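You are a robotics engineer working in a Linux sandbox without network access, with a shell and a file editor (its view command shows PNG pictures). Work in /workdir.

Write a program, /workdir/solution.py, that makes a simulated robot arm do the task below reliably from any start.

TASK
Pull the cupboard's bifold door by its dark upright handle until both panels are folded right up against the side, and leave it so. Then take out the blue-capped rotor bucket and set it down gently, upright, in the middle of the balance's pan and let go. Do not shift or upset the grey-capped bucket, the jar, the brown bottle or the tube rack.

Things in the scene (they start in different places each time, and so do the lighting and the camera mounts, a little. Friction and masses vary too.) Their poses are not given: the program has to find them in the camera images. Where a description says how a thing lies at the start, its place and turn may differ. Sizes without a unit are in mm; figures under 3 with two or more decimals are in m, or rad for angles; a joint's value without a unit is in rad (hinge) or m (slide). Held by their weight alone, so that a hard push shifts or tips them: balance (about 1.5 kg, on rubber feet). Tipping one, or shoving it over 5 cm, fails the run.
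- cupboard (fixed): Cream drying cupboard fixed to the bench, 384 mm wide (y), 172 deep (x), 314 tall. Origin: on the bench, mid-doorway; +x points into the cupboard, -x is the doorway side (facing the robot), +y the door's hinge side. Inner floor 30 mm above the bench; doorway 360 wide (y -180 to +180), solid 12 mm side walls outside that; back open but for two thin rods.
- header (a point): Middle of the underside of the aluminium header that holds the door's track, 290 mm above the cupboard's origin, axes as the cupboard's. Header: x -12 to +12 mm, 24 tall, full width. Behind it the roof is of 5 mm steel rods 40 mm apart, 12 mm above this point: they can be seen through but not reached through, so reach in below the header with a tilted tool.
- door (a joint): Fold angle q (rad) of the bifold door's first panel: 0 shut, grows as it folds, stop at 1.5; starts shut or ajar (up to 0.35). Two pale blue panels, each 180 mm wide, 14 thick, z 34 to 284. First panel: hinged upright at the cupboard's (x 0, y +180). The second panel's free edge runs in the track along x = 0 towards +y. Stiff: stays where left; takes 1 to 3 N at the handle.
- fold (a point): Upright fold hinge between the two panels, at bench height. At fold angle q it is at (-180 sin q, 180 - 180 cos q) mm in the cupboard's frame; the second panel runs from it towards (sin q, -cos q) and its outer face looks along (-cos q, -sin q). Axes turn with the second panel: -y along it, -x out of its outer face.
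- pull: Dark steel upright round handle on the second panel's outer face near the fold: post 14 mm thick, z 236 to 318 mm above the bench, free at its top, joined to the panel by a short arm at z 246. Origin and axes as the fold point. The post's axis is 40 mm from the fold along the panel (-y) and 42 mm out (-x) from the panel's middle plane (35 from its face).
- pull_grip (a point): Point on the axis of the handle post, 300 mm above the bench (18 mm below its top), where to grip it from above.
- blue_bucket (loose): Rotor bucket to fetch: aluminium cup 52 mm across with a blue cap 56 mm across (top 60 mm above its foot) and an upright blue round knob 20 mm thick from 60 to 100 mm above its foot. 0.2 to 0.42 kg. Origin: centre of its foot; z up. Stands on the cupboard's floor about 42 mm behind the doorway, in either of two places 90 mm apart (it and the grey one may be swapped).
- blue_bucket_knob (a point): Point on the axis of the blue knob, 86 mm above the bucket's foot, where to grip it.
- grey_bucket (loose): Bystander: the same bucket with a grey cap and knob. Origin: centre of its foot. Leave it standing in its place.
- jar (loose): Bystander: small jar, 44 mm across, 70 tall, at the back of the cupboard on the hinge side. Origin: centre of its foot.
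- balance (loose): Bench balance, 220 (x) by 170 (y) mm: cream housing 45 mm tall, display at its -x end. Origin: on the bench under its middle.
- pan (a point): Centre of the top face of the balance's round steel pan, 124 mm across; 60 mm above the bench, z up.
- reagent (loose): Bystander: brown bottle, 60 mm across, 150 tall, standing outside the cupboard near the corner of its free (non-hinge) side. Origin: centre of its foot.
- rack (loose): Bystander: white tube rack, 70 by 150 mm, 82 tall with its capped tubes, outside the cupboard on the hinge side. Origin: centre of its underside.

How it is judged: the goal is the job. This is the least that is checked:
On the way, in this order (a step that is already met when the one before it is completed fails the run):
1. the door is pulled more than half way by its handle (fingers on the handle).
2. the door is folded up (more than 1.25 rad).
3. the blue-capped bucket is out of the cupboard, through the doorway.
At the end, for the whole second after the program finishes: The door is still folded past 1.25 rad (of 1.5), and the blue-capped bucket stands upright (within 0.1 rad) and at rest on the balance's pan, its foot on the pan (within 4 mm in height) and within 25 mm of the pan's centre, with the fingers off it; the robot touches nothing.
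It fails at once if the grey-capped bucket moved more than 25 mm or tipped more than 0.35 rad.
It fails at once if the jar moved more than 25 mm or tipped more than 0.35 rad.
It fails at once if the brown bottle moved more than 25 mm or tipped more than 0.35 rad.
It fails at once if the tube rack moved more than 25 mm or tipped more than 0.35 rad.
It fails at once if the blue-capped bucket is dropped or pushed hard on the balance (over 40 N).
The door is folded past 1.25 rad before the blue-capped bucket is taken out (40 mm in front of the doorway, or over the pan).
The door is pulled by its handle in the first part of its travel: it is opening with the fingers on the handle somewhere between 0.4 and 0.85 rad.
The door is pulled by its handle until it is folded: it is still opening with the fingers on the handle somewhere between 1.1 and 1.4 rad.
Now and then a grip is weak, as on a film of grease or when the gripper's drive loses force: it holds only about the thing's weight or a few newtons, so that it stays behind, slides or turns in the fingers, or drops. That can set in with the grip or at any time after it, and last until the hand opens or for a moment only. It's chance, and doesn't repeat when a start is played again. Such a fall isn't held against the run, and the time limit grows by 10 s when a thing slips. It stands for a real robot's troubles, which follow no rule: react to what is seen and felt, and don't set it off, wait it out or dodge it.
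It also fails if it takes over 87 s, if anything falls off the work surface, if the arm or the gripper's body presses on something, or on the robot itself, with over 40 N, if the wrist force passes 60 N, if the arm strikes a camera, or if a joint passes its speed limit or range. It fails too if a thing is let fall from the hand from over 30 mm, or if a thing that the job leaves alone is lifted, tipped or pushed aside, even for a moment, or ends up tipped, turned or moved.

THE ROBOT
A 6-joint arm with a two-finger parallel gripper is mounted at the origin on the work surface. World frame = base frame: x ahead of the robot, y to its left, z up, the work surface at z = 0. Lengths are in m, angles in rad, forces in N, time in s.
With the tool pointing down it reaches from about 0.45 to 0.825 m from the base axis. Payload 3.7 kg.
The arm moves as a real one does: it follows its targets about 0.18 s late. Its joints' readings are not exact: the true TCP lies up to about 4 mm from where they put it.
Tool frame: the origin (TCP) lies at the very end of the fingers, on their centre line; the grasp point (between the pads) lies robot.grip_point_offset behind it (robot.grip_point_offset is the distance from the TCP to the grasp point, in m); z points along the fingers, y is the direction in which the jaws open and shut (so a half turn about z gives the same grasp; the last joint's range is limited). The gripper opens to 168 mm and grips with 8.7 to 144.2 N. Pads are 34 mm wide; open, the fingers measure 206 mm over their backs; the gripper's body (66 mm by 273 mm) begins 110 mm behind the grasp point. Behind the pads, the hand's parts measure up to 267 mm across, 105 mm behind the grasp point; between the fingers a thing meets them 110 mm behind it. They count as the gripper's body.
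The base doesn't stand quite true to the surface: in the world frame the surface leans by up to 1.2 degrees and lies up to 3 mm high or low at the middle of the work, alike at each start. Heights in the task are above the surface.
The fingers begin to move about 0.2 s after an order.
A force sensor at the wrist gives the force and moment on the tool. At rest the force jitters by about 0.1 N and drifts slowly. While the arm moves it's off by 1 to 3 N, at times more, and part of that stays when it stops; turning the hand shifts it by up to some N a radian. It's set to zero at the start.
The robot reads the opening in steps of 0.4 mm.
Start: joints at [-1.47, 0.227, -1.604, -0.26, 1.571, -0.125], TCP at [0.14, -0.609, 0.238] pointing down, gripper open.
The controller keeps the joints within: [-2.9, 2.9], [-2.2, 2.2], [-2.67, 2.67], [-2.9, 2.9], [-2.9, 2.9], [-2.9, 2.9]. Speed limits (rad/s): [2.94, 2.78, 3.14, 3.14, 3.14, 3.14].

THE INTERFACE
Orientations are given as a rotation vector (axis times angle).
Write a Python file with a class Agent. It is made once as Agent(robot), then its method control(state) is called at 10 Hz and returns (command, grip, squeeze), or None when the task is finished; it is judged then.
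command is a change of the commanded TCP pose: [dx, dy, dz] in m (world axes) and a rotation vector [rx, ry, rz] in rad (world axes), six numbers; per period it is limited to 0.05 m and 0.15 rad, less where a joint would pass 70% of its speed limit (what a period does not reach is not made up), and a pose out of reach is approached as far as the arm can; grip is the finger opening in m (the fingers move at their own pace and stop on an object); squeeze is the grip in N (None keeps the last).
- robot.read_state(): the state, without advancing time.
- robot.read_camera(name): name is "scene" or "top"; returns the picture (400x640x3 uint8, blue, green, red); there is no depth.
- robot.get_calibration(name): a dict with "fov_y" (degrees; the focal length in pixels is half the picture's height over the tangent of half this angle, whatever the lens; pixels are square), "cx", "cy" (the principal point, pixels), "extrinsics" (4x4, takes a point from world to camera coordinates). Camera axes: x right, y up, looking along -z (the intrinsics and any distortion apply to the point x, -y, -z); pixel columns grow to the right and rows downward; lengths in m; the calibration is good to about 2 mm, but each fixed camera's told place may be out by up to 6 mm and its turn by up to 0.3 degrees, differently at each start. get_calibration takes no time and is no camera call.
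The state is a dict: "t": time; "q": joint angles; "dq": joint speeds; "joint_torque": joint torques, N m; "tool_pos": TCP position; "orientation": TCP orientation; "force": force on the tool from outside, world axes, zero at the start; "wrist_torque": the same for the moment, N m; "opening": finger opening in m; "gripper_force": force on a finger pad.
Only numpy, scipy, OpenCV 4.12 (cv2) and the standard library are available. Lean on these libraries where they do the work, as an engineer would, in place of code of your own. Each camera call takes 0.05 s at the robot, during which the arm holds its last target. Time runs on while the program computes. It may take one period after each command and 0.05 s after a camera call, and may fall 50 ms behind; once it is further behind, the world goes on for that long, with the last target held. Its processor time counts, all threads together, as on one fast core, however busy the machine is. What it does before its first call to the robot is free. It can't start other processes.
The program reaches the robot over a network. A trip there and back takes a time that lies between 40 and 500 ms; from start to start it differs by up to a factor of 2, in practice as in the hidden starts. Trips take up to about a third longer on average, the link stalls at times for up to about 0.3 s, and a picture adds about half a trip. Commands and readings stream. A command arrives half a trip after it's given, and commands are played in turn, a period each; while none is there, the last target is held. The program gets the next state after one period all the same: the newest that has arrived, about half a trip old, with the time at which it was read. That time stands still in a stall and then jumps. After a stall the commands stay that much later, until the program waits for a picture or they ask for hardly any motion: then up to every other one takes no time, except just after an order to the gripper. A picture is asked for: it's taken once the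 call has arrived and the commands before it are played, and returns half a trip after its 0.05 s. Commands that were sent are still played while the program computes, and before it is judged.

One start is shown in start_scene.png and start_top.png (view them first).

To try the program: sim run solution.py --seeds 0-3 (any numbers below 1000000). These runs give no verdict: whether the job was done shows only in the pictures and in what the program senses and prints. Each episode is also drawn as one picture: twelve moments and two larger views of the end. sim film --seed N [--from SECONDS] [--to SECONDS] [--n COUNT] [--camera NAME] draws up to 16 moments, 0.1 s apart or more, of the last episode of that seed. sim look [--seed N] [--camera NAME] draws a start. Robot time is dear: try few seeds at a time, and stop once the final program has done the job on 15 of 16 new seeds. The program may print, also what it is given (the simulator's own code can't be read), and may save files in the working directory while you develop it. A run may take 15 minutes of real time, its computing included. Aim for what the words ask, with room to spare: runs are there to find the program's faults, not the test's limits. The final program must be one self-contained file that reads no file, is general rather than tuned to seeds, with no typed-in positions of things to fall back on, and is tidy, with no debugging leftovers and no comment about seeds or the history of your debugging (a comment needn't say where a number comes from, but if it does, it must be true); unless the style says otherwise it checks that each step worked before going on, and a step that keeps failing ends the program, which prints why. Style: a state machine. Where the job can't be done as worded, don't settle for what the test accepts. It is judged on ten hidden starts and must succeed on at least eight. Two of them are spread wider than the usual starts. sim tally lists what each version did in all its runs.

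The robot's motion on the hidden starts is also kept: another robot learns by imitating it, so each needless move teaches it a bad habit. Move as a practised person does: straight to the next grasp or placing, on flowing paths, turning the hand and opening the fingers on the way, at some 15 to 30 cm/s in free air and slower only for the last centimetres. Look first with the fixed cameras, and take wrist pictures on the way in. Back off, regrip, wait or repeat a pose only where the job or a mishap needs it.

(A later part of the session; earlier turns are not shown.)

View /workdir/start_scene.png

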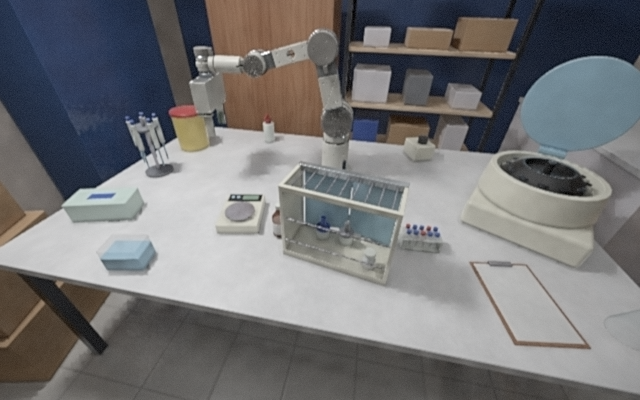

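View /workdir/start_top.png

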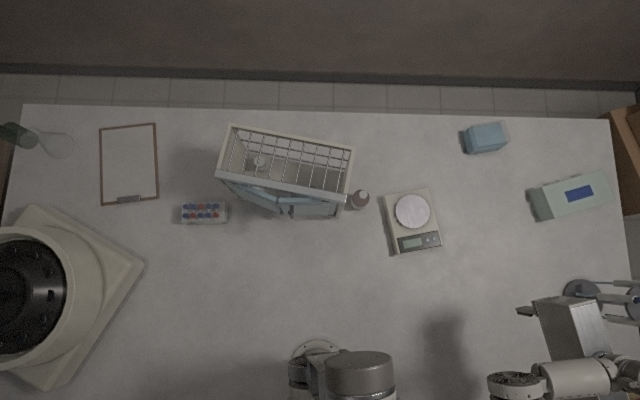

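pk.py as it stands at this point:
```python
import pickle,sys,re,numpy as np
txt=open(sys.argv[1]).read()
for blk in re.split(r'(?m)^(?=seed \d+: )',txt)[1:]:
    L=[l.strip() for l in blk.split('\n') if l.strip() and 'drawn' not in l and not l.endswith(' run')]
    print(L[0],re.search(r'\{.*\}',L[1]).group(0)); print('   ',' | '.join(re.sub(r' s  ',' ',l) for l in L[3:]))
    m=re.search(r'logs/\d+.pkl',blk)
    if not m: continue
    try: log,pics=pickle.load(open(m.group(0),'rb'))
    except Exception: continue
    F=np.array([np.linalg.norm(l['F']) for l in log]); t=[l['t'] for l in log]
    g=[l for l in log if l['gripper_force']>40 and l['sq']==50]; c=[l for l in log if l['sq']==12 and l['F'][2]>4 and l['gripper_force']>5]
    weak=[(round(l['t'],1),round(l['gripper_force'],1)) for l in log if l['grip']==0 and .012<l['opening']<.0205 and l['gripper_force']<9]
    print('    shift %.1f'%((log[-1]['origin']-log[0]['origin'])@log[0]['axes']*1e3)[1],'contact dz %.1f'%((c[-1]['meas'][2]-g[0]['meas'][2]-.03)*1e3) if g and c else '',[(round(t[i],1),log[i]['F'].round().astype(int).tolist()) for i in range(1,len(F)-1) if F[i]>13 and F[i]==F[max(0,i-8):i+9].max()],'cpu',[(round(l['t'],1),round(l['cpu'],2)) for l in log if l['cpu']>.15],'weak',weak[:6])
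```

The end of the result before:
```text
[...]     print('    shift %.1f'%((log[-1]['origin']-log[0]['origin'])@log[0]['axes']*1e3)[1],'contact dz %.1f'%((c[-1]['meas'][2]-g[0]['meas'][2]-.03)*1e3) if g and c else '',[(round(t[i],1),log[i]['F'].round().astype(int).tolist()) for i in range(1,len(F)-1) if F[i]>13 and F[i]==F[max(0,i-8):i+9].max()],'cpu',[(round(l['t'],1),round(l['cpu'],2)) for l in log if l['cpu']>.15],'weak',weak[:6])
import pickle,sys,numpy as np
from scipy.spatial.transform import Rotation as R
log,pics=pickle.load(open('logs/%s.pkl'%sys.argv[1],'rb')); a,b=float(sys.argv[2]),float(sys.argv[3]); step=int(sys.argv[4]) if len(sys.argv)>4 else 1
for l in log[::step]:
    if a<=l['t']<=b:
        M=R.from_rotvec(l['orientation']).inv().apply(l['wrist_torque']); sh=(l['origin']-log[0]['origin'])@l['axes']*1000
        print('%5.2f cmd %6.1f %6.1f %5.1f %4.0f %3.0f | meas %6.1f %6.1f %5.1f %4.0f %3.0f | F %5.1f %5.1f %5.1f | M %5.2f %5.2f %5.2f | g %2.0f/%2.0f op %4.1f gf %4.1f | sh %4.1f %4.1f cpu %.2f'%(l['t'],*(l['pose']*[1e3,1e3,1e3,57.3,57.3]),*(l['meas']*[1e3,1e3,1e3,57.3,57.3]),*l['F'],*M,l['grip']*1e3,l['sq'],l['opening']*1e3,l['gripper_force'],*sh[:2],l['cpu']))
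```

```bash
cd /workdir && ls -t logs | head -12; ls *.txt; sim tally | tail -30
```

```text
94254.pkl
32349.pkl
19163.pkl
22632.pkl
49412.pkl
96285.pkl
61330.pkl
37954.pkl
20028.pkl
22007.pkl
31917.pkl
11880.pkl
ids.txt
o.txt
version 1, probe.py: 2 runs, on seeds 0-1; peak wrist force 0 N, highest fall 0 mm, largest shift of a thing to be left alone 0 mm
version 2, probe.py: 14 runs, on seeds 2-15; peak wrist force 0 N, highest fall 0 mm, largest shift of a thing to be left alone 0 mm
version 3, probe2.py: 1 runs, on seeds 1; peak wrist force 1 N, highest fall 0 mm, largest shift of a thing to be left alone 0 mm
version 4, probe3.py: 1 runs, on seeds 1; peak wrist force 1 N, highest fall 0 mm, largest shift of a thing to be left alone 0 mm
version 5, dev.py: 2 runs, on seeds 0-1; peak wrist force 20 N, highest fall 0 mm, largest shift of a thing to be left alone 0 mm
version 6, probe.py: 40 runs, on seeds 16-55; peak wrist force 0 N, highest fall 0 mm, largest shift of a thing to be left alone 0 mm
version 7, dev.py: 4 runs, on seeds 8,13,22,25; peak wrist force 31 N, highest fall 0 mm, largest shift of a thing to be left alone 6 mm
version 8, dev.py: 8 runs, on seeds 16-23; peak wrist force 36 N, highest fall 0 mm, largest shift of a thing to be left alone 0 mm
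The program as it stands hasn't run.
```

```bash
cd /workdir && python3 pk.py o.txt; grep -E "logs/|^seed" o.txt
```

```text
seed 16: ran (20.92 s, 0.76 s of it while the program computed) {'wrist_N': 11.72, 'joint_speed': 0.5}
    logs/49412.pkl | 0.0 survey | 0.0 reach_handle | 5.4 pull_door | 7.6 reach_knob | 11.4 carry | 15.6 set_down | 17.6 inspect | Done: the door is at 1.50 rad and the bucket 1 mm from the middle of the pan.
    shift -0.6 contact dz 2.1 [] cpu [(0.0, 1.06), (18.7, 0.29)] weak [(5.3, 0.0), (11.3, 0.4)]
seed 17: ran (19.3 s, 0.8 s of it while the program computed) {'wrist_N': 13.03, 'joint_speed': 0.48}
    logs/37954.pkl | 0.0 survey | 0.0 reach_handle | 5.3 pull_door | 7.8 reach_knob | 11.1 carry | 13.5 set_down | 15.8 inspect | Done: the door is at 1.50 rad and the bucket 2 mm from the middle of the pan.
    shift -3.0 contact dz 1.1 [(5.2, [3, -20, 2])] cpu [(0.0, 1.1), (17.2, 0.23)] weak []
seed 18: ran (19.75 s, 0.81 s of it while the program computed) {'wrist_N': 28.99, 'joint_speed': 0.49}
    logs/61330.pkl | 0.0 survey | 0.0 reach_handle | 5.8 pull_door | 8.1 reach_knob | 11.6 carry | 14.6 set_down | 16.6 inspect | Done: the door is at 1.49 rad and the bucket 3 mm from the middle of the pan.
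    shift -4.5 contact dz 1.2 [(5.8, [-9, -32, 16])] cpu [(0.0, 1.06), (17.7, 0.31)] weak []
seed 19: ran (21.53 s, 0.86 s of it while the program computed) {'wrist_N': 36.3, 'joint_speed': 0.49}
    logs/96285.pkl | 0.0 survey | 0.0 reach_handle | 5.8 pull_door | 8.3 reach_knob | 12.1 carry | 15.9 set_down | 18.0 inspect | Done: the door is at 1.50 rad and the bucket 4 mm from the middle of the pan.
    shift -1.5 contact dz 1.6 [(5.8, [0, -21, 8]), (6.8, [-21, -25, 13])] cpu [(0.0, 0.87), (19.2, 0.23)] weak []
seed 20: ran (20.54 s, 0.76 s of it while the program computed) {'wrist_N': 11.95, 'joint_speed': 0.5}
    logs/22632.pkl | 0.0 survey | 0.0 reach_handle | 5.5 pull_door | 7.8 reach_knob | 11.6 carry | 14.8 set_down | 17.3 inspect | Done: the door is at 1.50 rad and the bucket 3 mm from the middle of the pan.
    shift 2.4 contact dz -0.1 [] cpu [(0.0, 1.09), (18.4, 0.3)] weak [(5.4, 0.1), (11.5, 1.0)]
seed 21: ran (18.41 s, 0.67 s of it while the program computed) {'wrist_N': 11.29, 'joint_speed': 0.49}
    logs/19163.pkl | 0.0 survey | 0.0 reach_handle | 5.2 pull_door | 7.4 reach_knob | 10.8 carry | 13.2 set_down | 15.4 inspect | Done: the door is at 1.50 rad and the bucket 3 mm from the middle of the pan.
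    shift -2.5 contact dz 1.3 [(5.1, [-2, -18, 3])] cpu [(0.0, 0.91), (16.4, 0.18)] weak [(5.1, 8.0)]
seed 22: ran (20.57 s, 0.62 s of it while the program computed) {'wrist_N': 17.17, 'joint_speed': 0.49}
    logs/94254.pkl | 0.0 survey | 0.0 reach_handle | 5.3 pull_door | 7.7 reach_knob | 11.5 carry | 15.1 set_down | 17.4 inspect | Done: the door is at 1.50 rad and the bucket 5 mm from the middle of the pan.
    shift -1.3 contact dz 0.5 [(5.9, [6, -7, 16])] cpu [(0.0, 0.89), (18.5, 0.22)] weak [(5.2, 0.0)]
seed 23: ran (21.01 s, 1.35 s of it while the program computed) {'wrist_N': 12.52, 'joint_speed': 0.49}
    logs/32349.pkl | 0.0 survey | 0.0 reach_handle | 5.7 pull_door | 8.1 reach_knob | 11.8 carry | 14.9 set_down | 17.4 inspect | Done: the door is at 1.50 rad and the bucket 3 mm from the middle of the pan.
    shift -0.0 contact dz 0.8 [] cpu [(0.0, 1.23), (18.6, 0.33)] weak []
seed 16: ran (20.92 s, 0.76 s of it while the program computed)
    logs/49412.pkl
seed 17: ran (19.3 s, 0.8 s of it while the program computed)
    logs/37954.pkl
seed 18: ran (19.75 s, 0.81 s of it while the program computed)
    logs/61330.pkl
seed 19: ran (21.53 s, 0.86 s of it while the program computed)
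    logs/96285.pkl
seed 20: ran (20.54 s, 0.76 s of it while the program computed)
    logs/22632.pkl
seed 21: ran (18.41 s, 0.67 s of it while the program computed)
    logs/19163.pkl
seed 22: ran (20.57 s, 0.62 s of it while the program computed)
    logs/94254.pkl
seed 23: ran (21.01 s, 1.35 s of it while the program computed)
    logs/32349.pkl
seed 16 drawn, picture: /workdir/pics/film_72_16.png
seed 17 drawn, picture: /workdir/pics/film_72_17.png
seed 18 drawn, picture: /workdir/pics/film_72_18.png
seed 19 drawn, picture: /workdir/pics/film_72_19.png
seed 20 drawn, picture: /workdir/pics/film_72_20.png
seed 21 drawn, picture: /workdir/pics/film_72_21.png
seed 22 drawn, picture: /workdir/pics/film_72_22.png
seed 23 drawn, picture: /workdir/pics/film_72_23.png
```

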